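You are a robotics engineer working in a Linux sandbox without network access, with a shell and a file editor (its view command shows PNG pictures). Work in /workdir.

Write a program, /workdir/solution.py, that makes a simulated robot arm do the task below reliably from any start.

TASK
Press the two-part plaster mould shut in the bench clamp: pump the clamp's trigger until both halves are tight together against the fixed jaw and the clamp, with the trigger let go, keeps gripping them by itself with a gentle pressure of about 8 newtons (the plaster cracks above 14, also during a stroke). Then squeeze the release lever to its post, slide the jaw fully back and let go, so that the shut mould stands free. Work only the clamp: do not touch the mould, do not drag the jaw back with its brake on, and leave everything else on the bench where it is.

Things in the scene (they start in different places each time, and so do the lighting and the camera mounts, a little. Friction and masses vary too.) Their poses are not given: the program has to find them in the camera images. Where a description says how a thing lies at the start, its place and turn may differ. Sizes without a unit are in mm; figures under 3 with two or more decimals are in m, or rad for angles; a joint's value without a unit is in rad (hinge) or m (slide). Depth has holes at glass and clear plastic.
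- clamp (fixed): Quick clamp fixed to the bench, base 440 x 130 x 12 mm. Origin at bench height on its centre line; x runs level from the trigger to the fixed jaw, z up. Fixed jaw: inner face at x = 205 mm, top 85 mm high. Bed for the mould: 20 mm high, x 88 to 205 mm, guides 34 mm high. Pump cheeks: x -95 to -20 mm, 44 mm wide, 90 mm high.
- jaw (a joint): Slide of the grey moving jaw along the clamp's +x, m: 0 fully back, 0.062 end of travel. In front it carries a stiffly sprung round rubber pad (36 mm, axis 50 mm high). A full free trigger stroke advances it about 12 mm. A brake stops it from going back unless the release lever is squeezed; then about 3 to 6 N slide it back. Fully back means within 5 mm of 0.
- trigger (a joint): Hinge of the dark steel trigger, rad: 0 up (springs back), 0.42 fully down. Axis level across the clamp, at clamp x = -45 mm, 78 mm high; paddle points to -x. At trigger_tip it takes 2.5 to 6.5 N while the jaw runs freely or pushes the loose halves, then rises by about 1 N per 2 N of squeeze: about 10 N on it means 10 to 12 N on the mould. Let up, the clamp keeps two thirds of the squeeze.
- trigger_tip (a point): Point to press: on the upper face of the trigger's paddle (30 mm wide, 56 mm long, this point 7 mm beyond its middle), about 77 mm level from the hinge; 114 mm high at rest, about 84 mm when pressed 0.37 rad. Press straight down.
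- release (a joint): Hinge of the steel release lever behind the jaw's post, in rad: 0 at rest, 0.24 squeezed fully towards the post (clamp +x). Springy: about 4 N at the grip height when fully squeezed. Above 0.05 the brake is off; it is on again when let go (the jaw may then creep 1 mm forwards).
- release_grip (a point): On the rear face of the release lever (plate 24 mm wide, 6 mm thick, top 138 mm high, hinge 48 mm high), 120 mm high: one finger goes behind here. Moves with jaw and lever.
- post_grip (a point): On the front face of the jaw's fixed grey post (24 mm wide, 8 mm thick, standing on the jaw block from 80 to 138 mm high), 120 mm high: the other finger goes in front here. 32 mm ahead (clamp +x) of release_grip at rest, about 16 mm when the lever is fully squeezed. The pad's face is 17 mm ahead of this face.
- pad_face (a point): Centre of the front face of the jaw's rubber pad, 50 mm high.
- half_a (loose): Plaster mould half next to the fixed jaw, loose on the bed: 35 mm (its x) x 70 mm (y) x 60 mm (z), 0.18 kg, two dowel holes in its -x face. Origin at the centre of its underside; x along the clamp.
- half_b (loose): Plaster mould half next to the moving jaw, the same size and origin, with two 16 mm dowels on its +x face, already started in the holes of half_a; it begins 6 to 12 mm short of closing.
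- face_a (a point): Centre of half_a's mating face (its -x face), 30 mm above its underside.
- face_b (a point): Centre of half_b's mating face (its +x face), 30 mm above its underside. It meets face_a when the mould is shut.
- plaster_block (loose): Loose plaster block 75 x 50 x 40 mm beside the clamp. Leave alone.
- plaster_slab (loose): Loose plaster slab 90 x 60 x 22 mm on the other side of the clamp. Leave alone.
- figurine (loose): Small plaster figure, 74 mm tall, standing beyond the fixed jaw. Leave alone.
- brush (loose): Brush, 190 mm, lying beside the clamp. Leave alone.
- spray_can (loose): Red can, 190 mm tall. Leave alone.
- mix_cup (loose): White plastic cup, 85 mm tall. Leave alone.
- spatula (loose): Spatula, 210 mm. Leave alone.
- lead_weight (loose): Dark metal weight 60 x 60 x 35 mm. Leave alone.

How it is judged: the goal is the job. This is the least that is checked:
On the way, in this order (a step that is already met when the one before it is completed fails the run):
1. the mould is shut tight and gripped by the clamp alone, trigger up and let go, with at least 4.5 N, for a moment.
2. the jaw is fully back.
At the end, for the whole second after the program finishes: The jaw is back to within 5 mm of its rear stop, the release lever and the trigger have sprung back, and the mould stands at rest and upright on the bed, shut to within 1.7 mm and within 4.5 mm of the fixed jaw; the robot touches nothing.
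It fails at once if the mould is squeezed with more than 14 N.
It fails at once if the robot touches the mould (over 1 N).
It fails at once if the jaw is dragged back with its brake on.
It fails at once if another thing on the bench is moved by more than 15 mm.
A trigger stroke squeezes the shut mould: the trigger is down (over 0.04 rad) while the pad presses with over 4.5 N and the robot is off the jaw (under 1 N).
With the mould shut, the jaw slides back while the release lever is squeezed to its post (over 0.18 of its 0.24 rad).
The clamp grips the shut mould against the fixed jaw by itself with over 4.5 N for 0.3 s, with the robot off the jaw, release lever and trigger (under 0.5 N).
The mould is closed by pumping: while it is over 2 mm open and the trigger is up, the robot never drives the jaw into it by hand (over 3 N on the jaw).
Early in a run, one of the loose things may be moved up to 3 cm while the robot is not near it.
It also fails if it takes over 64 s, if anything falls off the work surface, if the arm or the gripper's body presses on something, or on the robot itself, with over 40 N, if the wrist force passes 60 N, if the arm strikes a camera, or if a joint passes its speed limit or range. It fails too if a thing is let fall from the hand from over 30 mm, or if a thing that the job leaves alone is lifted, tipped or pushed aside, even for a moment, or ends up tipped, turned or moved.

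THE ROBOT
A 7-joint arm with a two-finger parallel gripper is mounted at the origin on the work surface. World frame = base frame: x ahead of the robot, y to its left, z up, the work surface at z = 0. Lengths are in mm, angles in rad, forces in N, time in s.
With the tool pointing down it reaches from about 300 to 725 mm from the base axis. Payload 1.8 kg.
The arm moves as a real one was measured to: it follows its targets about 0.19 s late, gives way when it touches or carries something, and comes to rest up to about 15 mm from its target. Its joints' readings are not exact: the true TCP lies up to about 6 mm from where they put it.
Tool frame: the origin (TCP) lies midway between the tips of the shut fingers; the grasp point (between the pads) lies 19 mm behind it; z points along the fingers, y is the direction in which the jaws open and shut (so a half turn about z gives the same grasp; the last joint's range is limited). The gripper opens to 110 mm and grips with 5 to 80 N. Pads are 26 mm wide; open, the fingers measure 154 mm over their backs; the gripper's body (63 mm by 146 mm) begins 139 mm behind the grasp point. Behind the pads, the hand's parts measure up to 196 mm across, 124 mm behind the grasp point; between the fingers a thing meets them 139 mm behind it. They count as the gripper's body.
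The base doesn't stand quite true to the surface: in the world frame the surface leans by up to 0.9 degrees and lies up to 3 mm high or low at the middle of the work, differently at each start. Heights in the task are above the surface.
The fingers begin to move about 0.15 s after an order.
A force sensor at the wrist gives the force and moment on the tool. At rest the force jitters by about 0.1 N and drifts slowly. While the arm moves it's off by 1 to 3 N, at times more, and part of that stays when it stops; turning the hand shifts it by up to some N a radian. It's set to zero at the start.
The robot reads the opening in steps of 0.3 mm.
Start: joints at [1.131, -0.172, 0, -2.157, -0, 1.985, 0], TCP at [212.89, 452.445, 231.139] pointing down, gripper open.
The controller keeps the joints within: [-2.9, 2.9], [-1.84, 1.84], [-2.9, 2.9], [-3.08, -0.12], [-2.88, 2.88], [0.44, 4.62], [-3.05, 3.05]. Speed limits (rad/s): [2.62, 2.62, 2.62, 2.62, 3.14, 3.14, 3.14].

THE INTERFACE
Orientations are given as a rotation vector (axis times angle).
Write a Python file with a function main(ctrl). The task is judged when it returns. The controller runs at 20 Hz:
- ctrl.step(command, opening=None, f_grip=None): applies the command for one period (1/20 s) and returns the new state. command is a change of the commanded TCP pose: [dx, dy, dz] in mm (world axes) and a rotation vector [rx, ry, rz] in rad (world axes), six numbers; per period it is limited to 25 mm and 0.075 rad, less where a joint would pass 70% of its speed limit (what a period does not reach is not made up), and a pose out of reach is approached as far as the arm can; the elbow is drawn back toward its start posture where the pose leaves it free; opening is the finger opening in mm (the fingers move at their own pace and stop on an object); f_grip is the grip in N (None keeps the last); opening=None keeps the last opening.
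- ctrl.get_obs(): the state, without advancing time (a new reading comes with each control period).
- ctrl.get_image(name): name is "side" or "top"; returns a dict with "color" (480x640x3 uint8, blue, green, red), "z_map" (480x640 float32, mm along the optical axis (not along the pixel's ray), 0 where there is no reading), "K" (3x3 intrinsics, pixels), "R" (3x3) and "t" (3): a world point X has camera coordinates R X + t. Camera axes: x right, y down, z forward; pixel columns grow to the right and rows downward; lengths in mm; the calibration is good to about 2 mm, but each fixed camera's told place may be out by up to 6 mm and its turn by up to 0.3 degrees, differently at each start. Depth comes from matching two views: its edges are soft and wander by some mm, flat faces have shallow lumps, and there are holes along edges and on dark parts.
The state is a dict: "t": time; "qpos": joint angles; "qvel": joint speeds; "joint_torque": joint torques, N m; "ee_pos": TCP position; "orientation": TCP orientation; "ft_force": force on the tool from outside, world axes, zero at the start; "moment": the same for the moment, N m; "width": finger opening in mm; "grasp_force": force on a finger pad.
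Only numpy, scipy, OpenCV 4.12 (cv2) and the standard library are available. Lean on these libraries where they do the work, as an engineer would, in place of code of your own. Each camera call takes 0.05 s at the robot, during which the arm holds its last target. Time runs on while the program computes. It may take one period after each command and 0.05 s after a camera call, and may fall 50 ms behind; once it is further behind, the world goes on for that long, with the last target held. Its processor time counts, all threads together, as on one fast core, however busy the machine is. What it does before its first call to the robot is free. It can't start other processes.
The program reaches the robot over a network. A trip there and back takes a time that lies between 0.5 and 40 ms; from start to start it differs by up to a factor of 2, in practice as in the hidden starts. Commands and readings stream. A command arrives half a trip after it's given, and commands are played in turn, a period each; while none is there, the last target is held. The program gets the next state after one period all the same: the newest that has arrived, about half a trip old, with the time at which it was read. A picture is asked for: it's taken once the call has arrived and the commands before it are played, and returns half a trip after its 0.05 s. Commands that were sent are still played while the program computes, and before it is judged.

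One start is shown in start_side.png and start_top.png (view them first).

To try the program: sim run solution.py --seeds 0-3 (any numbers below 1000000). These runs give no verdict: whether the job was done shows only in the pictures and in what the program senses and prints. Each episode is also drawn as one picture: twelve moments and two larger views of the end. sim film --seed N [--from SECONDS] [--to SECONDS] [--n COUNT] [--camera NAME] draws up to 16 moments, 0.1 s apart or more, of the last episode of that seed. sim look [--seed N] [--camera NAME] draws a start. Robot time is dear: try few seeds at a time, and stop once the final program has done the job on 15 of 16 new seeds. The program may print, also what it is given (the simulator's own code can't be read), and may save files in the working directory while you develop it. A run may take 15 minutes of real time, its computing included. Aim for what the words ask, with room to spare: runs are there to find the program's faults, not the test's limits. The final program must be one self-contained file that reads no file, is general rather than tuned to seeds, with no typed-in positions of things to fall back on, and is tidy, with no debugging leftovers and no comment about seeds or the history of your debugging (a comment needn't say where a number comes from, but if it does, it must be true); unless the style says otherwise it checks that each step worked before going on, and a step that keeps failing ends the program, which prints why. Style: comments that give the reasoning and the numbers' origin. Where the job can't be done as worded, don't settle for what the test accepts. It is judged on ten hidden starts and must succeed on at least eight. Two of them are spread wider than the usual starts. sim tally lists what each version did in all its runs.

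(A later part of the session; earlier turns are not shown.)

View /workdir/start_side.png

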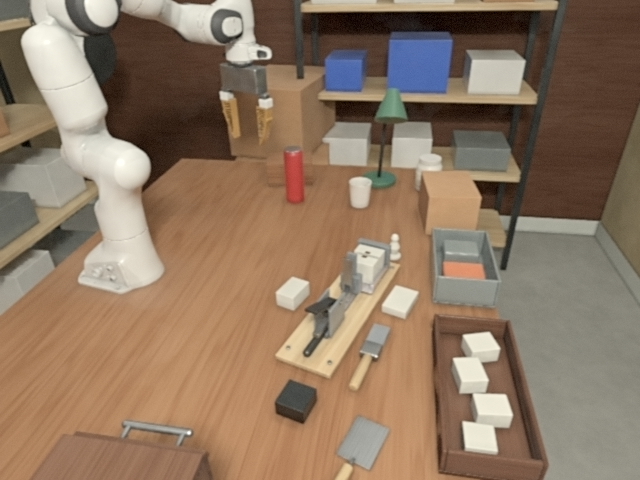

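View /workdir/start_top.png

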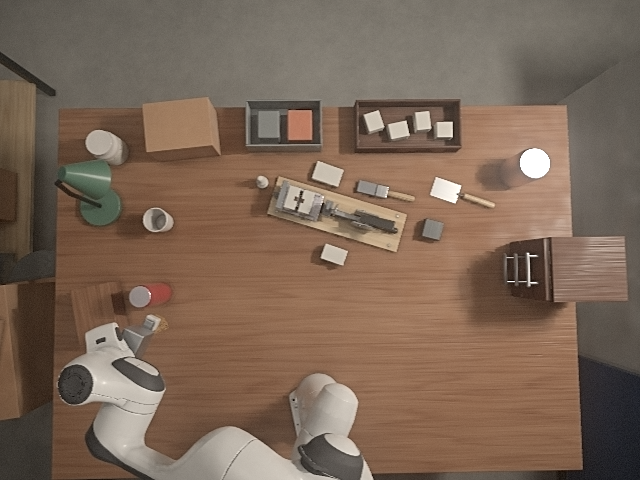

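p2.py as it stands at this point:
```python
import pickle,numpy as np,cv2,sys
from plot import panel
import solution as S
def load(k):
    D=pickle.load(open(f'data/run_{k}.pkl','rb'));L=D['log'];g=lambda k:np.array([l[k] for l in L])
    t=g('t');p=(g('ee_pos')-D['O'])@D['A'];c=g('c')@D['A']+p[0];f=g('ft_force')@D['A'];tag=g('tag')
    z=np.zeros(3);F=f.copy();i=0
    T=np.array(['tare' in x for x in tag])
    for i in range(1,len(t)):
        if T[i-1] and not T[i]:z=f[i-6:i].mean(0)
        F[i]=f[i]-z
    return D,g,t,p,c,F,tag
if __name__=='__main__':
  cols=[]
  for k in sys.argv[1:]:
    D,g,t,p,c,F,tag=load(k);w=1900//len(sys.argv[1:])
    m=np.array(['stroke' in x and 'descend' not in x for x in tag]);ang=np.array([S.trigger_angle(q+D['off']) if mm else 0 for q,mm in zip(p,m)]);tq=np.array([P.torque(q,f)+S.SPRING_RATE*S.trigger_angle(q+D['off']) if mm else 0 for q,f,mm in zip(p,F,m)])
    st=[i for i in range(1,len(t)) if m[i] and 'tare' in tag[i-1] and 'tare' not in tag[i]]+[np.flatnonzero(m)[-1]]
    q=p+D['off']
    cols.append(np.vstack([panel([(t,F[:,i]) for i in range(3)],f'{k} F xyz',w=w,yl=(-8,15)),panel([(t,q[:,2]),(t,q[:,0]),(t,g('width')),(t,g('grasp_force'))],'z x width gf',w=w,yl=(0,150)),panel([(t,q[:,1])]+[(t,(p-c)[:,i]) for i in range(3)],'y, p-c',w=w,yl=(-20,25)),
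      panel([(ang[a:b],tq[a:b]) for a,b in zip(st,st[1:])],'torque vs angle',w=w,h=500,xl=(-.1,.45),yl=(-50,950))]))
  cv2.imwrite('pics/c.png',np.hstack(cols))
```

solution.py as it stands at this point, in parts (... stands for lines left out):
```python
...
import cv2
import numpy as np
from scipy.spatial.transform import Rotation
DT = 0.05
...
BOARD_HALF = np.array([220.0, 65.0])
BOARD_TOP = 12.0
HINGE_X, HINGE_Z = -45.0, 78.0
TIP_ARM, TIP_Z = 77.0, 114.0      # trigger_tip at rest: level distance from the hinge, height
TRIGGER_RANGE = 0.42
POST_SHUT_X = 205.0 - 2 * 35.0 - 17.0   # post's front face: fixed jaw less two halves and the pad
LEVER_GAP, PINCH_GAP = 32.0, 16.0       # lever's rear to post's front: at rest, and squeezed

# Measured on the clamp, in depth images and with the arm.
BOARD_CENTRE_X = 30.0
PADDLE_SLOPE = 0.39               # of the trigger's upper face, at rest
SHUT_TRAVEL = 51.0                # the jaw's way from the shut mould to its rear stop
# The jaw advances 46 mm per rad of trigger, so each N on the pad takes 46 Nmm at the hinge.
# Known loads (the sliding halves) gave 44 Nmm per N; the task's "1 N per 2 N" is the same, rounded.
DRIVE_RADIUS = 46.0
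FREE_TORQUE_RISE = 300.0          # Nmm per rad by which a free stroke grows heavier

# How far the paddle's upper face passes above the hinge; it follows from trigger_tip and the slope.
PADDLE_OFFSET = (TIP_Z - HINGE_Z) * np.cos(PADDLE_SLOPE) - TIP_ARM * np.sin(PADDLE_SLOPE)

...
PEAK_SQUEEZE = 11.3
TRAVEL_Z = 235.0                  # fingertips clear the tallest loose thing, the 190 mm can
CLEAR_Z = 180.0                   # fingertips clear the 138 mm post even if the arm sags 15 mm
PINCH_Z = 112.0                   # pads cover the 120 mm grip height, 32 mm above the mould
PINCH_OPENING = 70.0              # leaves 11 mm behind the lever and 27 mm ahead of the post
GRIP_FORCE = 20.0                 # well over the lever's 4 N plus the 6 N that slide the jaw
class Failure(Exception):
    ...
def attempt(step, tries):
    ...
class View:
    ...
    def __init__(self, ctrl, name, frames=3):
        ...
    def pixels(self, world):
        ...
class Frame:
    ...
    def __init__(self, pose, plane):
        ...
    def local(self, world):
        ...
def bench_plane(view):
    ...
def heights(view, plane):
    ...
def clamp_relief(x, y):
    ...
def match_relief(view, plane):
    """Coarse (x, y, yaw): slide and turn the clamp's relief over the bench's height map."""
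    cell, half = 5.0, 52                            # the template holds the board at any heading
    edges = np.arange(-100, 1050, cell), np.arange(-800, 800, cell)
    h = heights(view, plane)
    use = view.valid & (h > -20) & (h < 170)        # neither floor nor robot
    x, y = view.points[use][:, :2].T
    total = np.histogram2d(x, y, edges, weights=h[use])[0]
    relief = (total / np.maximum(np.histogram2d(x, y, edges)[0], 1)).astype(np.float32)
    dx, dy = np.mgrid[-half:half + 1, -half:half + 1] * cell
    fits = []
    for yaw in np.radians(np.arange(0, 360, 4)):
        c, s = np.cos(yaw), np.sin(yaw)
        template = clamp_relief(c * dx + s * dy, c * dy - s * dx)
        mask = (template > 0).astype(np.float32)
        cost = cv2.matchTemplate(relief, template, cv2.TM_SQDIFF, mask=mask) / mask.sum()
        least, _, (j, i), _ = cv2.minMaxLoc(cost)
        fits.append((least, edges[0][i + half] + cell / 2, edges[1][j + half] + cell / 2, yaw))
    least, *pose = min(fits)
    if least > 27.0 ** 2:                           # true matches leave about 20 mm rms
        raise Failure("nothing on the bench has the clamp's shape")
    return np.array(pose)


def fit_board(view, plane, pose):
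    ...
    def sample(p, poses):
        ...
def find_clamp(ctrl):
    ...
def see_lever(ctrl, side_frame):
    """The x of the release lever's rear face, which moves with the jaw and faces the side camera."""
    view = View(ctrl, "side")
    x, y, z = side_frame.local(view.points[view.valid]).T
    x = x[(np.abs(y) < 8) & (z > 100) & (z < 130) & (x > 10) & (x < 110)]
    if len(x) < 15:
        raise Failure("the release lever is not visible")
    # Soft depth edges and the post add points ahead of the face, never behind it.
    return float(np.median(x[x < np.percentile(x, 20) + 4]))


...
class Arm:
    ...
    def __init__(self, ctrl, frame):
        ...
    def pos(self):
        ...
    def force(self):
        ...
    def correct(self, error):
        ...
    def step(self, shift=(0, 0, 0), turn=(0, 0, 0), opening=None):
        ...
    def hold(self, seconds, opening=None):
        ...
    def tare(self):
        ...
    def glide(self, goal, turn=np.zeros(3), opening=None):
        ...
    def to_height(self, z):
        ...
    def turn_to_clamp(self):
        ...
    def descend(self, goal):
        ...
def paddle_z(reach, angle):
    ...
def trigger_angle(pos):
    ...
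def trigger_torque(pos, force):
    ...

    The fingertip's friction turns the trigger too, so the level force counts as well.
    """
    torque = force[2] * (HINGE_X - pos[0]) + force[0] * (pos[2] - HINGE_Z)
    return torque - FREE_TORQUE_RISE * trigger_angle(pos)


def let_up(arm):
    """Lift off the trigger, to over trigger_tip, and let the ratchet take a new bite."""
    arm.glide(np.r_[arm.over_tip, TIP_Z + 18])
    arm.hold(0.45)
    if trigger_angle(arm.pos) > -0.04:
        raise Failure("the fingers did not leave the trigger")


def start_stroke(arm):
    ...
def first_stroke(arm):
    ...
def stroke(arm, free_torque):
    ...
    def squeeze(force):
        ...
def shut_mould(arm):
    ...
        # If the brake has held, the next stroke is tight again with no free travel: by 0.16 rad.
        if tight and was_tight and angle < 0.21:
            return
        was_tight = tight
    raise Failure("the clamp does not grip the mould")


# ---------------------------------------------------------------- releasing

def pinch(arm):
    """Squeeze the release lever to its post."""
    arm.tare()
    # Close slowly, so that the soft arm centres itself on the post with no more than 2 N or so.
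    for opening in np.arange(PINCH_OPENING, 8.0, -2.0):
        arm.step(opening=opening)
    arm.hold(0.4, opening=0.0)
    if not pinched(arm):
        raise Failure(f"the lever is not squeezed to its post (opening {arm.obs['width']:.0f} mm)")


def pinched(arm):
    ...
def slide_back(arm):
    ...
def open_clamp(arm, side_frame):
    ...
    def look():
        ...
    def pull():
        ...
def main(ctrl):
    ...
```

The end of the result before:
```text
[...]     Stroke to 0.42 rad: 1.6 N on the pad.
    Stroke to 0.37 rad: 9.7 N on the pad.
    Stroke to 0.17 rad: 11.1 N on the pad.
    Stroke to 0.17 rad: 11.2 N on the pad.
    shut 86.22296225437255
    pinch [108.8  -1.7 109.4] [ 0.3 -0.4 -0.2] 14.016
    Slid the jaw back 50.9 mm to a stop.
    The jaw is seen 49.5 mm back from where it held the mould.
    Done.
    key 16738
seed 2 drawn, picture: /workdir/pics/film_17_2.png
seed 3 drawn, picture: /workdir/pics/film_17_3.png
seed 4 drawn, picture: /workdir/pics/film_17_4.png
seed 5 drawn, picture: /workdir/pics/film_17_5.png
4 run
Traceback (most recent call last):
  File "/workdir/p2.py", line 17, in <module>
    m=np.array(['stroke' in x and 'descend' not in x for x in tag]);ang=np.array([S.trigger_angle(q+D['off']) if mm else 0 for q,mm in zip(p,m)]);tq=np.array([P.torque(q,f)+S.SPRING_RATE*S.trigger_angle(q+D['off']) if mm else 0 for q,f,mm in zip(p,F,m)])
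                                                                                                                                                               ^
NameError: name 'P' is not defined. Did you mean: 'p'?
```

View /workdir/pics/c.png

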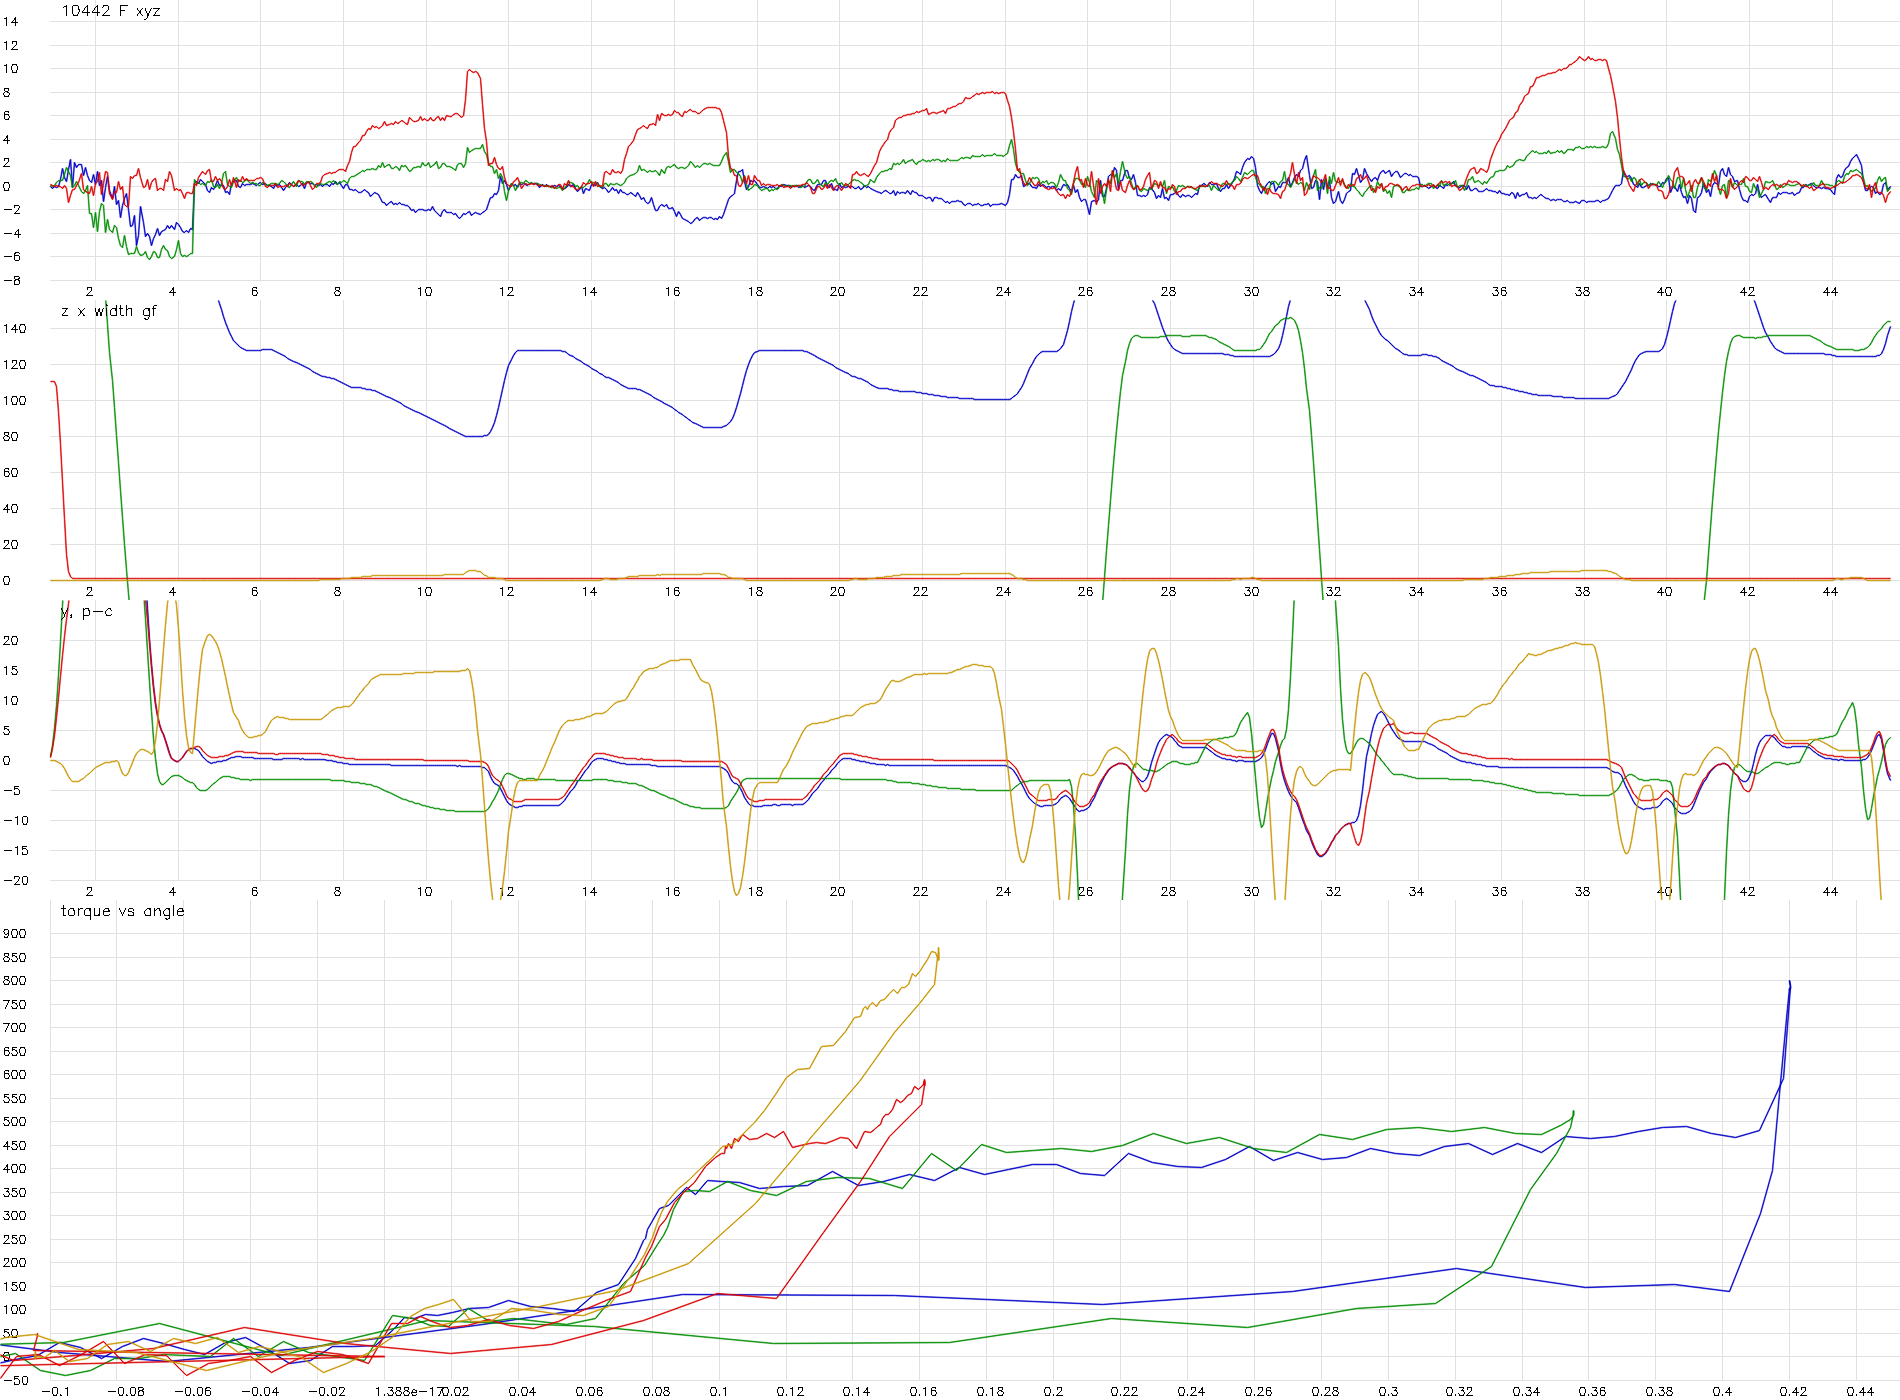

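```bash
cd /workdir; sed -i 's/P.torque(q,f)+S.SPRING_RATE\*S.trigger_angle(q+D\[.off.\])/S.trigger_torque(q+D["off"],f)/' p2.py; python3 p2.py 907 20492 23946 16738
```

View /workdir/pics/c.png

View /workdir/pics/film_17_2.png

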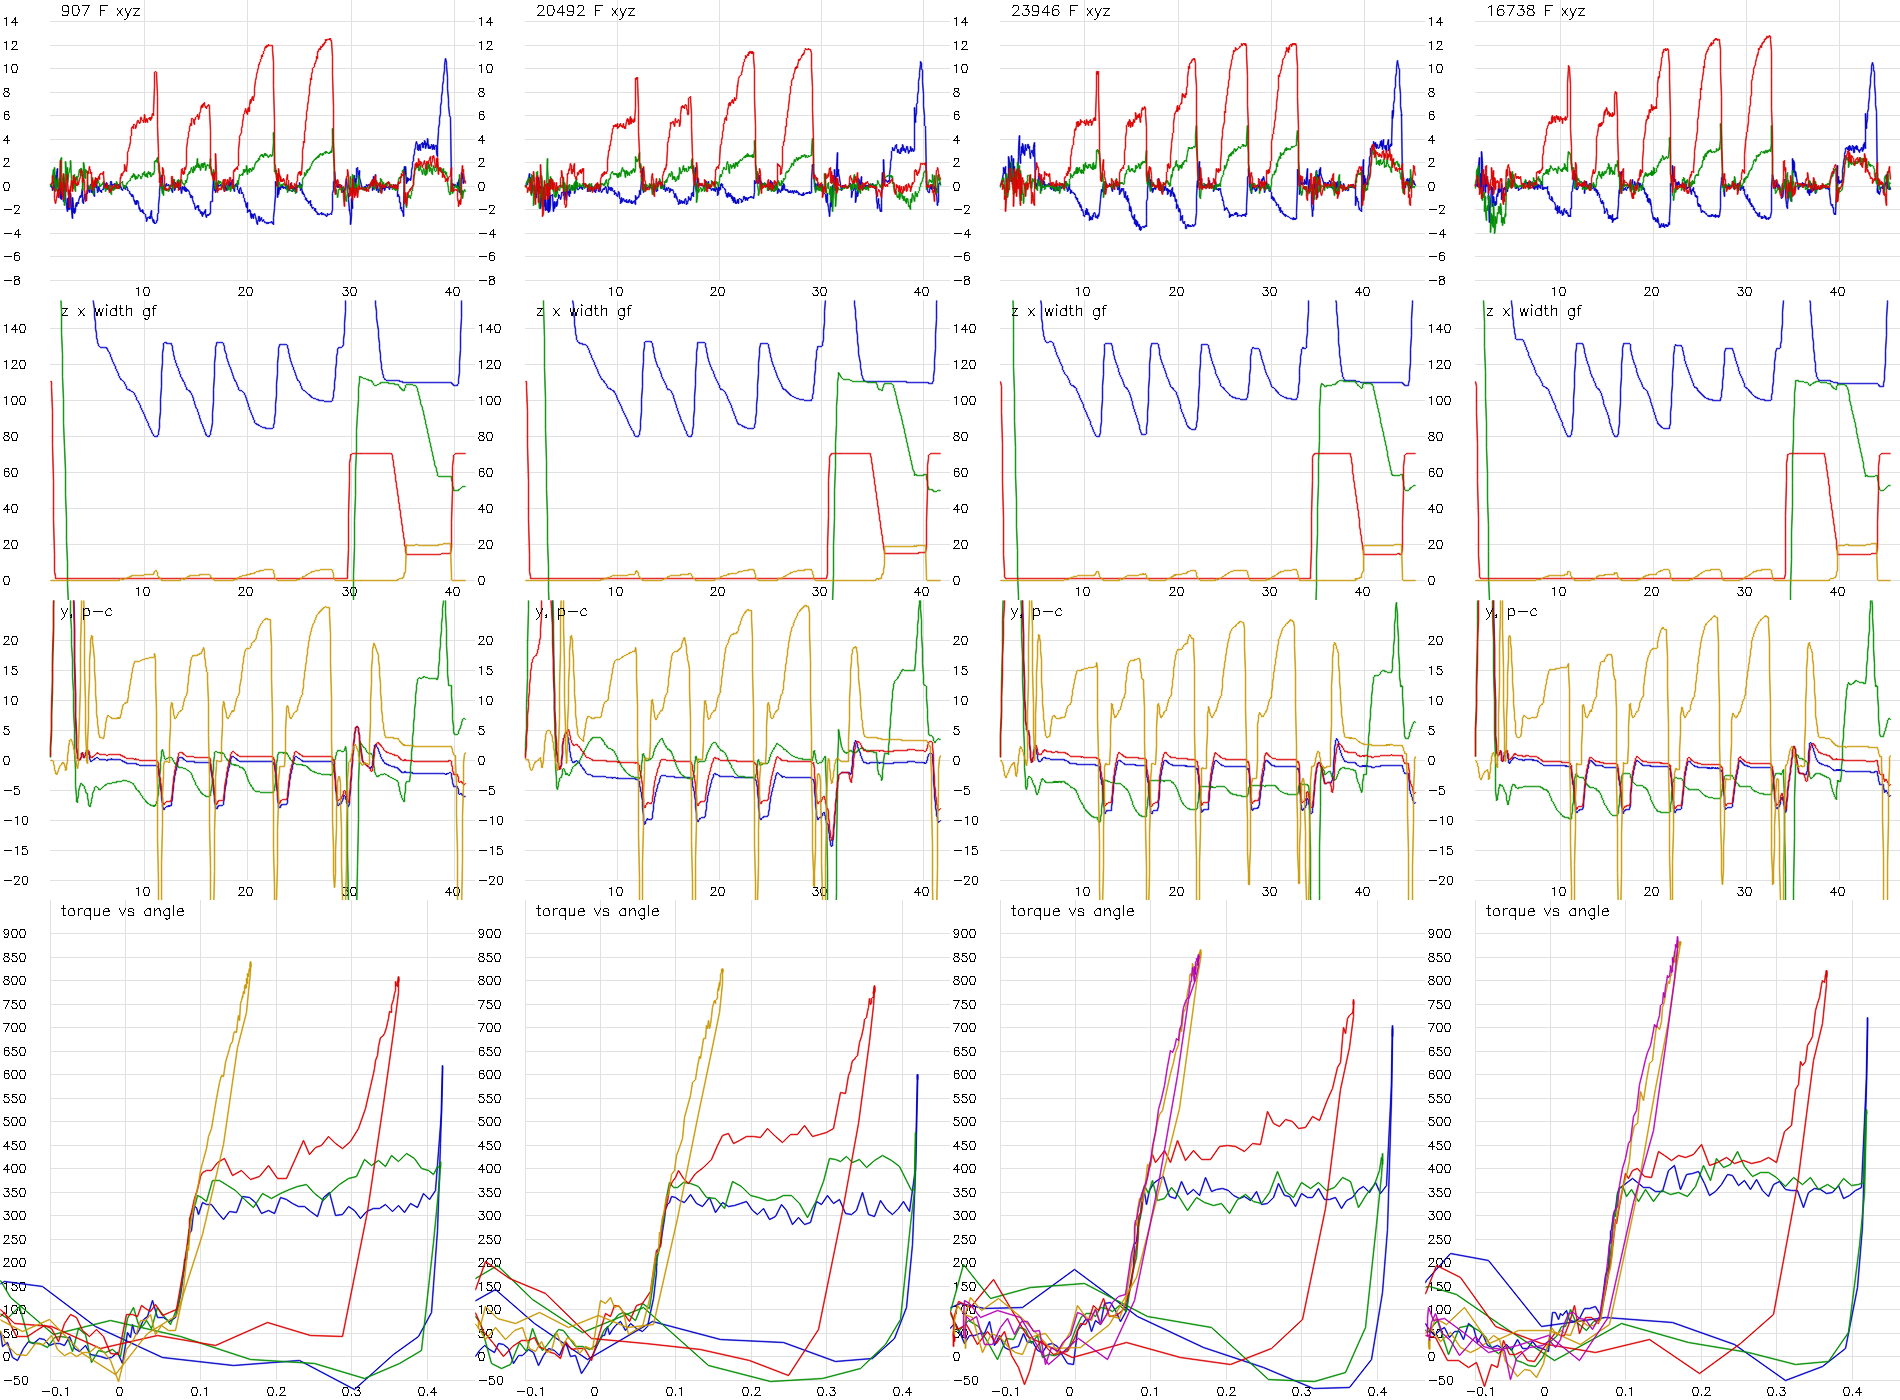

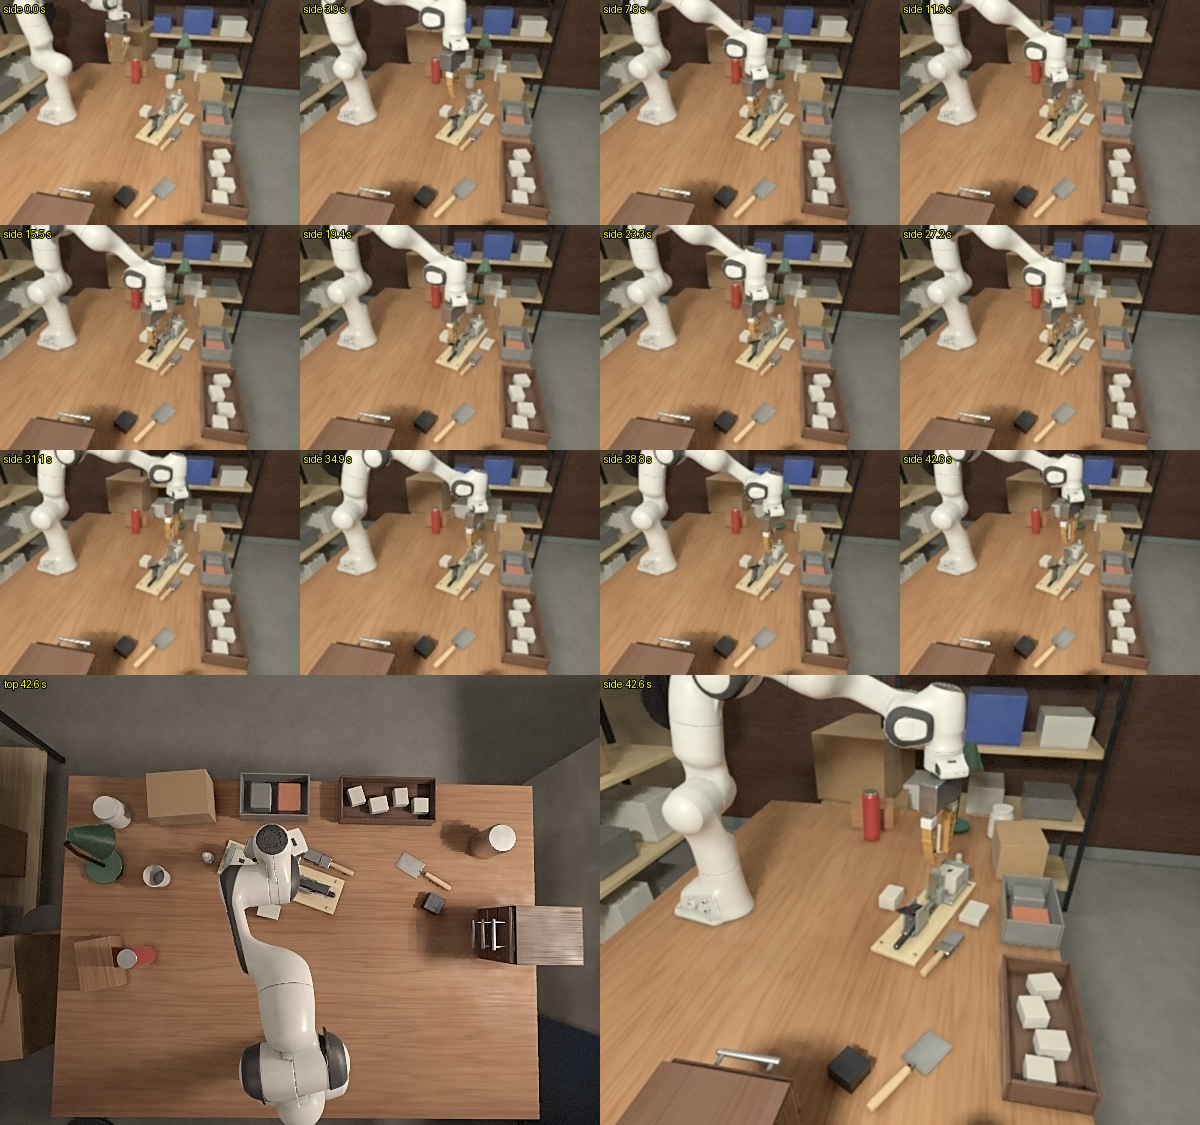

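```bash
cd /workdir; cat > p5.py <<'E'
from p2 import *
np.set_printoptions(precision=2,suppress=True,linewidth=200)
for k in sys.argv[1:]:
    D,g,t,p,c,F,tag=load(k);q=p+D['off']
    with np.errstate(all='ignore'):ang=np.array([S.trigger_angle(x) for x in q])
    m=np.array([x.startswith(('step/stroke','step/first_stroke','step/_')) for x in tag]);i=np.flatnonzero(m);segs=np.split(i,np.flatnonzero(np.diff(i)>1)+1)
    e=segs[0][-1];print(k,'z',q[e-3:e+7,2],'F',F[e-3:e+7,2])
    print('  air',np.array([F[s][ang[s]<-.015,2].mean() for s in segs]),'spring',np.array([F[s][(ang[s]>.01)&(ang[s]<.06),2].mean() for s in segs]))
E
python3 p5.py 907 20492 23946 16738
cat > ex5.py <<'E'

_oc=open_clamp
def open_clamp(arm,sf):
    _oc(arm,sf)
    L=[l for l in arm.ctrl.log if 'slide_back' in l['tag']][-1];xs=arm.frame.local(L['ee_pos'])[0]+arm.offset[0];print('post at stop',xs+L['width']/2,L['width'])
    arm.glide(np.array([45,0,CLEAR_Z]));arm.descend(np.array([45,0,PINCH_Z]));arm.tare();r=[]
    while arm.force[0]<2.0 and arm.target[0]>0:
        arm.step([-10*DT,0,0]);r.append((arm.pos[0]+arm.obs['width']/2,arm.force[0]))
    print(np.round(r[-10:],1).T)
E
cat solution.py ex5.py wrap.py > dev.py; sim run dev.py --seeds 2
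```

```text
907 z [81.03 80.4  79.81 79.72 79.71 79.72 79.7  79.73 79.9  80.21] F [6.04 6.3  8.48 9.72 9.78 9.77 9.64 9.6  7.61 5.18]
  air [-0.12  0.19  0.36  0.09] spring [1.25 1.28 1.47 1.05]
20492 z [81.07 80.46 79.84 79.66 79.66 79.65 79.66 79.68 79.87 80.17] F [5.77 5.52 6.71 9.13 9.25 9.12 9.25 9.07 6.64 4.63]
  air [-0.08  0.17  0.08  0.14] spring [1.07 1.41 1.63 1.46]
23946 z [80.76 80.14 79.53 79.47 79.47 79.48 79.47 79.47 79.62 79.99] F [5.58 5.81 8.33 9.8  9.77 9.54 9.67 9.73 8.01 4.69]
  air [0.14 0.21 0.04 0.22 0.2 ] spring [1.19 1.51 1.52 1.31 1.4 ]
16738 z [80.83 80.2  79.6  79.53 79.54 79.53 79.53 79.53 79.67 80.03] F [ 5.8   5.89  8.72 10.14 10.25 10.05 10.01  9.98  8.58  4.89]
  air [ 0.09  0.01 -0.32 -0.17 -0.02] spring [1.27 1.14 1.   1.09 1.14]
seed 2: ran (47.66 s, 0.54 s of it while the program computed)
  peaks (forces smoothed over 0.04 s; joint_speed as a share of its limit): {'wrist_N': 13.12, 'joint_speed': 0.21}
  printed:
    [587.  50.  -2.] 71.0 [2.9 1.8 1.3]
    First stroke: lever 72.7 mm, free torque 317 Nmm. [ 3.   0.  -3.3]
    Stroke to 0.42 rad: 1.7 N on the pad.
    Stroke to 0.36 rad: 10.5 N on the pad.
    Stroke to 0.17 rad: 11.3 N on the pad.
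    shut 85.61440481917312
    pinch [108.5  -2.1 109.6] [ 0.3 -0.8 -0.4] 14.308
    Slid the jaw back 50.9 mm to a stop.
    The jaw is seen 51.7 mm back from where it held the mould.
    post at stop 64.91139173548582 14.6
    [[66.2 65.9 65.8 65.8 65.8 65.8 65.8 65.7 65.7 65.6]
     [ 0.1  0.8  1.1  1.   1.1  1.1  1.3  1.6  1.8  2. ]]
    Done.
    key 907
seed 2 drawn, picture: /workdir/pics/film_18_2.png
1 run
```

```bash
cd /workdir; python3 - <<'E'
s=open('solution.py').read()
a=s.index('def let_up(arm)'); b=s.index('# ---------------------------------------------------------------- releasing')
s=s[:a]+'''class Pump:
    """Works the trigger with the shut fingers, and weighs the squeeze by the torque it takes."""

    def __init__(self, arm):
        self.arm = arm
        self.over_tip = None        # the level target that puts the fingertip on trigger_tip
        self.free_torque = None

    def squeeze(self, force):
        return (trigger_torque(self.arm.pos, force) - self.free_torque) / DRIVE_RADIUS

    def let_up(self):
        """Lift off the trigger, so that the ratchet takes a new bite."""
        self.arm.glide(np.r_[self.over_tip, TIP_Z + 18])
        self.arm.hold(0.45)
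        if trigger_angle(self.arm.pos) > -0.04:
            raise Failure("the fingers did not leave the trigger")

    def press_to_stop(self):
        """Press the trigger slowly to its stop; return the positions and forces on the way."""
        arm = self.arm
        arm.tare()
        trace = [np.r_[arm.pos, arm.force]]
        while arm.force[2] < 9.0:   # over the 6.5 N of a running jaw, yet harmless to the mould
            if arm.pos[2] < 60 or arm.target[2] < 35:   # the stop is at about 80 mm
                raise Failure("the fingers missed the trigger")
            arm.step([0, 0, -13.0 * DT])
            trace.append(np.r_[arm.pos, arm.force])
        # The lagging arm presses on a little. The stop then yields 0.1 mm; the pad would, 0.7 mm.
        arm.hold(0.15)
        if trace[-1][2] - arm.pos[2] > 0.4:
            raise Failure("the first stroke did not end on the trigger's stop")
        return np.hsplit(np.array(trace), 2)

    def first_stroke(self):
        """A full stroke that corrects the arm's position and measures the free torque.

        Cameras and joints together misplace the fingertip by 10 mm or so, too much of a 77 mm
        lever to weigh by. But the paddle's fall from first touch to the stop grows by 0.44 mm
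        per mm of lever, which gives the lever to about 1 mm.
        """
        arm = self.arm
        try:
            arm.descend(np.array([HINGE_X - TIP_ARM, 0.0, TIP_Z + 20]))
            self.over_tip = arm.target[:2]
            pos, force = self.press_to_stop()
            # The trigger's spring makes the first touch a step of 1.3 N. The running sum of the
            # force less half that step is lowest there, whatever single samples do.
            k = np.cumsum(force[:, 2] - 0.65).argmin()
            touch, stop = pos[k:k + 2].mean(axis=0), pos[-1]
            reaches = np.arange(40.0, 110.0)
            falls = paddle_z(reaches, 0) - paddle_z(reaches + touch[0] - stop[0], TRIGGER_RANGE)
            reach = np.interp(touch[2] - stop[2], falls, reaches)
            error = np.array([HINGE_X - reach - touch[0], 0.0, paddle_z(reach, 0) - touch[2]])
            if np.abs(error).max() > 20:
                raise Failure("the trigger is not where the cameras put it")
        except Failure:
            arm.to_height(CLEAR_Z)
            raise
        arm.correct(error)
        # The drive is taut by 0.1 rad. Only the first half counts, lest the pad meet the mould.
        self.free_torque = np.median([trigger_torque(p, f) for p, f in zip(pos + error, force)
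                                      if 0.12 < trigger_angle(p) < 0.28])
        print(f"First stroke: lever {reach:.1f} mm, free torque {self.free_torque:.0f} Nmm.")
        self.let_up()

    def stroke(self):
        """Press until the squeeze is reached or the stroke is used up; return squeeze and angle."""
        arm = self.arm
        arm.tare()
        readings = [self.squeeze(arm.force)] * 3
        for _ in range(3):          # joint friction swallows the first 9 mm after a reversal
            arm.step([0, 0, -3.0])
        # Both limits allow for the arm's lag: it runs on by up to 0.06 rad, or 0.5 N when creeping.
        while trigger_angle(arm.pos) < 0.36 and np.mean(readings[-3:]) < PEAK_SQUEEZE - 0.5:
            if arm.target[2] < 35:
                self.let_up()
                raise Failure("the arm does not move the trigger")
            # Arm and clamp give about 0.8 N of squeeze per mm of target, some 0.25 s late.
            # With 2 mm/s per missing N, that loop closes in without overshoot.
            speed = np.clip(2.0 * (PEAK_SQUEEZE - np.mean(readings[-2:])), 2.5, 18.0)
            arm.step([0, 0, -speed * DT])
            readings.append(self.squeeze(arm.force))
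        arm.hold(0.15)
        result = self.squeeze(arm.hold(0.2)), trigger_angle(arm.pos)
        self.let_up()
        return result


def shut_mould(arm):
    """Pump until the mould is squeezed and the jaw is found to stay on it."""
    arm.glide(np.array([HINGE_X - TIP_ARM, 0.0, TRAVEL_Z]), arm.turn_to_clamp(), opening=0.0)
    arm.hold(0.3)
    arm.glide(np.r_[arm.target[:2], CLEAR_Z], arm.turn_to_clamp())
    pump = Pump(arm)
    attempt(pump.first_stroke, 2)
    was_tight = False
    for _ in range(7):              # four strokes of 14 mm reach the mould from the rear stop
        squeeze, angle = pump.stroke()
        print(f"Stroke to {angle:.2f} rad: {squeeze:.1f} N on the pad.")
        # At the end of the range the force may be the trigger's stop, not the mould.
        tight = squeeze > PEAK_SQUEEZE - 1.5 and angle < TRIGGER_RANGE - 0.02
        # If the brake has held, the next stroke has no free travel: it is tight at about 0.17 rad.
        if tight and was_tight and angle < 0.21:
            return
        was_tight = tight
    raise Failure("the clamp does not grip the mould")


'''+s[b:]
a=s.index('def pinch(arm)')
s=s[:a]+'''class Release:
    """Frees the brake and takes the jaw back, watching the jaw with the side camera."""

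    def __init__(self, arm, side_frame):
        self.arm, self.side_frame = arm, side_frame
        self.lever_shut = None      # where the camera saw the lever with the mould gripped
        self.seen_back = 0.0        # how far it has seen it come back since
        self.slid = 0.0             # the same by the arm's own, finer, measure

    def look(self):
        self.arm.hold(0.3)
        return attempt(lambda: see_lever(self.arm.ctrl, self.side_frame), 3)

    def pinched(self):
        """Lever and post are between the fingers, with the lever at least three quarters in."""
        return PINCH_GAP - 6 < self.arm.obs["width"] < PINCH_GAP + 4

    def pinch(self):
        # Close slowly, so that the soft arm can centre itself on the post with 2 N or so.
        for opening in np.arange(PINCH_OPENING, 8.0, -2.0):
            self.arm.step(opening=opening)
        self.arm.hold(0.4, opening=0.0)
        if not self.pinched():
            raise Failure("the release lever is not squeezed to its post")

    def slide(self):
        """Pull the pinched jaw until it meets its rear stop."""
        arm = self.arm
        start = arm.pos[0]
        pulls = [0.0] * 3
        while np.mean(pulls[-3:]) < 9.0:        # sliding takes 6 N at most
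            if not self.pinched():
                raise Failure("the release lever slipped, so the brake may be on")
            if start - arm.target[0] > 110:     # the jaw's 62 mm and all that the arm gives
                raise Failure("the jaw met no rear stop")
            arm.step([-25.0 * DT, 0, 0])
            pulls.append(arm.force[0])
        # Ease off to a light pull, so that the hand leaves backwards and not into the lever.
        arm.glide(np.r_[arm.pos[0] - 12.0, arm.target[1:]])
        self.slid = self.seen_back + start - arm.pos[0]

    def pull(self):
        """One try at taking the jaw back; it always ends with the hand open and clear."""
        arm = self.arm
        # Centred on the squeezed pair, the rear finger frees the brake before the front one
        # reaches the post.
        centre = POST_SHUT_X - PINCH_GAP / 2 - self.seen_back
        arm.glide(np.array([centre, 0.0, CLEAR_Z]))
        try:
            arm.descend(np.array([centre, 0.0, PINCH_Z]))
            arm.tare()
            self.pinch()
            self.slide()
        finally:
            arm.hold(0.6, opening=PINCH_OPENING)
            arm.to_height(CLEAR_Z)
            self.seen_back = self.lever_shut - self.look()
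        print(f"Slid the jaw back {self.slid:.1f} mm; the camera makes it {self.seen_back:.1f} mm.")
        if self.seen_back < SHUT_TRAVEL - 5:
            raise Failure("the jaw is not fully back")

    def run(self):
        arm = self.arm
        arm.to_height(CLEAR_Z)
        arm.glide(np.array([POST_SHUT_X - PINCH_GAP / 2, 0.0, CLEAR_Z]), opening=PINCH_OPENING)
        self.lever_shut = self.look()
        if abs(self.lever_shut - (POST_SHUT_X - LEVER_GAP)) > 12:   # depth may be 7 mm out
            raise Failure("the jaw is tight, but not where the shut mould would hold it")
        attempt(self.pull, 2)
        arm.glide(np.array([HINGE_X - TIP_ARM, 0.0, TRAVEL_Z]))     # leave the mould in the open
        arm.hold(0.3)
        # A gap left in the mould would have shortened the jaw's way back by as much.
        if self.slid < SHUT_TRAVEL - 1.7:
            raise Failure("the jaw's short way back suggests that the mould is not quite shut")


def main(ctrl):
    try:
        frame, side_frame = attempt(lambda: find_clamp(ctrl), 3)
        arm = Arm(ctrl, frame)
        shut_mould(arm)
        Release(arm, side_frame).run()
        print("Done: the mould is shut and the jaw is back.")
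    except Failure as failure:
        print(f"Stopped: {failure}.")
'''
s=s.replace('view = View(ctrl, "side")\n    x, y, z','view = View(ctrl, "side", frames=5)\n    x, y, z')
s=s.replace('''# Known loads (the sliding halves) gave 44 Nmm per N; the task's "1 N per 2 N" is the same, rounded.''','''# The sliding halves, weighed both by hand and through the trigger, gave 44 Nmm per N.''')
open('solution.py','w').write(s)
E
awk 'length>100' solution.py; sim run solution.py --seeds 100-103
```

```text
    """Refine (x, y, yaw) on the outline of the clamp's board; colour edges are sharper than depth."""
    """The x of the release lever's rear face, which moves with the jaw and faces the side camera."""
seed 100: ran (44.18 s, 0.39 s of it while the program computed)
  peaks (forces smoothed over 0.04 s; joint_speed as a share of its limit): {'wrist_N': 12.76, 'joint_speed': 0.22}
  printed:
    First stroke: lever 84.6 mm, free torque 327 Nmm.
    Stroke to 0.41 rad: 1.8 N on the pad.
    Stroke to 0.28 rad: 11.1 N on the pad.
    Stroke to 0.16 rad: 11.3 N on the pad.
    Slid the jaw back 50.9 mm; the camera makes it 50.3 mm.
    Done: the mould is shut and the jaw is back.
seed 101: ran (43.36 s, 0.42 s of it while the program computed)
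  peaks (forces smoothed over 0.04 s; joint_speed as a share of its limit): {'wrist_N': 13.1, 'joint_speed': 0.23}
  printed:
    First stroke: lever 75.5 mm, free torque 323 Nmm.
    Stroke to 0.41 rad: 1.3 N on the pad.
    Stroke to 0.36 rad: 10.7 N on the pad.
    Stroke to 0.16 rad: 11.4 N on the pad.
    Slid the jaw back 50.9 mm; the camera makes it 50.9 mm.
    Done: the mould is shut and the jaw is back.
seed 102: ran (45.55 s, 0.42 s of it while the program computed)
  peaks (forces smoothed over 0.04 s; joint_speed as a share of its limit): {'wrist_N': 13.36, 'joint_speed': 0.22}
  printed:
    First stroke: lever 70.1 mm, free torque 348 Nmm.
    Stroke to 0.40 rad: 2.0 N on the pad.
    Stroke to 0.22 rad: 11.2 N on the pad.
    Stroke to 0.17 rad: 11.2 N on the pad.
    Slid the jaw back 50.9 mm; the camera makes it 52.9 mm.
    Done: the mould is shut and the jaw is back.
seed 103: ran (45.2 s, 0.44 s of it while the program computed)
  peaks (forces smoothed over 0.04 s; joint_speed as a share of its limit): {'wrist_N': 11.93, 'joint_speed': 0.24}
  printed:
    First stroke: lever 62.9 mm, free torque 338 Nmm.
    Stroke to 0.41 rad: 0.5 N on the pad.
    Stroke to 0.36 rad: 9.8 N on the pad.
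    Stroke to 0.17 rad: 11.2 N on the pad.
    Slid the jaw back 51.0 mm; the camera makes it 50.1 mm.
    Done: the mould is shut and the jaw is back.
seed 100 drawn, picture: /workdir/pics/film_22_100.png
seed 101 drawn, picture: /workdir/pics/film_22_101.png
seed 102 drawn, picture: /workdir/pics/film_22_102.png
seed 103 drawn, picture: /workdir/pics/film_22_103.png
4 run
```

```bash
cd /workdir; cat > ex6.py <<'E'

def main(ctrl):
    top, side = View(ctrl, "top"), View(ctrl, "side")
    tp, sp = bench_plane(top), bench_plane(side)
    c=match_relief(top, tp);a = fit_board(top, tp, c);b = fit_board(side, sp, a)
    F=Frame(a,tp);G=Frame(b,sp);out=[]
    for v,f in((top,F),(side,G)):
        x,y,z=f.local(v.points[v.valid]).T
        m=(abs(y)<8)&(x>-135)&(x<-75)&(abs(z-(114-(x+122)*.41))<9);out.append(np.median(z[m]-(114-(x[m]+122)*.41)))
        m=(x>-138)&(x<-105)&(z>100)&(z<130)&(abs(y)<30);out.append(np.percentile(y[m],[10,90]).mean())
    m=(abs(y)<50)&(x>-210)&(x<-175)&(z>3)&(z<9)
    print('P',a[:2].round(),np.degrees(a[2]).round(1),'rms',round(RMS[0],1),'coarse',(c-a)[:2].round(),'side-top',F.local(G.origin).round(1),np.degrees(b[2]-a[2]).round(1),'paddle dz,y',np.round(out,1),'end',np.median(x[m]).round(1),'lever',round(see_lever(ctrl,G),1))
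RMS=[]
E
cat solution.py ex6.py | sed 's/    if least > 27/    RMS.append(least**.5)\n    if least > 27/' > dev.py; sim run dev.py --seeds 100-103 | grep -E '^ +P|rror|Fail'; sim run dev.py --seeds 10-25 | grep -E '^ +P|rror|Fail'; sim film --seed 103 --help >/dev/null
```

View /workdir/pics/film_22_103.png

```text
    P [555.   8.] 69.0 rms 18.1 coarse [2. 0.] side-top [ 6.9  2.6 -2.3] 0.4 paddle dz,y [ 0.5 -1.  -1.5 -0.8] end -192.4 lever 48.4
    P [444.   7.] 94.3 rms 18.8 coarse [-1.  1.] side-top [ 0.3  3.8 -5.1] 0.0 paddle dz,y [-3.   2.6 -1.   0.5] end -190.0 lever 48.9
    P [600. -13.] 80.8 rms 19.5 coarse [2. 1.] side-top [ -7.7   4.2 -17.3] -0.2 paddle dz,y [-1.9 -1.4  1.6 -0.1] end -193.3 lever 52.8
    P [565. -40.] 106.6 rms 18.5 coarse [-2.  2.] side-top [-1.6 10.5  7.1] 0.2 paddle dz,y [-1.3  0.8  0.8  2.2] end -191.1 lever 47.2
    P [574. -54.] 73.8 rms 19.3 coarse [3. 1.] side-top [ 4.1  7.4 -1. ] 0.4 paddle dz,y [-0.4  1.7 -1.6 -0.5] end -193.1 lever 48.4
    P [ 512. -118.] 68.5 rms 19.4 coarse [5. 1.] side-top [ 4.8 -2.1  4.7] 0.4 paddle dz,y [-1.4 -1.8 -0.2 -3. ] end -192.1 lever 51.8
    P [479. 121.] 75.0 rms 18.1 coarse [-1.  2.] side-top [-3.   8.5  2. ] 0.6 paddle dz,y [-2.5 -2.2  1.  -1.9] end -190.6 lever 38.8
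    P [525. -17.] 79.0 rms 18.5 coarse [ 2. -5.] side-top [-8.2 12.1  0.5] 0.2 paddle dz,y [-0.8  1.7  0.3 -1.7] end -191.3 lever 33.8
    P [ 524. -131.] 106.8 rms 20.3 coarse [ 4. -1.] side-top [-2.7  1.5 -1.2] 0.0 paddle dz,y [ 0.  -1.7 -2.3 -0.1] end -192.4 lever 50.6
    P [543.  -8.] 69.2 rms 18.6 coarse [4. 0.] side-top [  5.3   4.5 -10.6] 0.2 paddle dz,y [-3.  -1.1 -1.3 -2.8] end -193.2 lever 48.2
    P [516.  40.] 82.9 rms 17.8 coarse [ 1. -2.] side-top [ 5.2 -4.  -1.4] 0.5 paddle dz,y [-1.6 -0.9  0.3 -2.4] end -192.7 lever 39.3
    P [535.  37.] 84.2 rms 17.1 coarse [ 2. -5.] side-top [-2.7 -4.  -7.5] 0.0 paddle dz,y [ 2.5 -0.  -1.4  0.7] end -192.4 lever 37.6
    P [464. -17.] 70.9 rms 18.8 coarse [3. 4.] side-top [2.4 7.1 6.9] 0.4 paddle dz,y [ 1.7 -0.3 -1.9 -1. ] end -191.3 lever 58.8
    P [562.  31.] 70.0 rms 19.3 coarse [ 0. -4.] side-top [-1.1  9.2  0.9] 0.2 paddle dz,y [-1.8 -0.2 -0.8 -3.1] end -194.6 lever 44.3
    P [ 504. -122.] 91.0 rms 19.2 coarse [-2.  0.] side-top [  2.5  -2.3 -15.2] 0.0 paddle dz,y [-1.1  2.2  0.8 -1.2] end -190.7 lever 43.5
    P [566. -35.] 71.0 rms 20.2 coarse [1. 2.] side-top [-7.5  8.3 -7.2] 0.2 paddle dz,y [-1.2 -0.6  0.6 -0.5] end -191.3 lever 59.6
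    P [600. -50.] 96.8 rms 20.1 coarse [3. 3.] side-top [2.4 1.1 2.8] 0.2 paddle dz,y [-0.8 -2.  -1.5 -0.5] end -190.6 lever 47.5
    P [506. 123.] 72.0 rms 17.7 coarse [ 2. -1.] side-top [-3.3 10.1 -0.6] 0.8 paddle dz,y [ 2.3 -1.  -1.2 -0.4] end -190.8 lever 35.8
    P [533. -72.] 90.4 rms 20.5 coarse [5. 0.] side-top [-14.3  -3.6   0.7] 0.0 paddle dz,y [-1.6 -1.2 -1.   0.6] end -191.5 lever 60.0
    P [576. -77.] 84.0 rms 18.4 coarse [ 7. -1.] side-top [ 9.5 -4.9  8.8] 0.0 paddle dz,y [ 0.2 -3.8 -1.7 -0.8] end -191.6 lever 45.9
```

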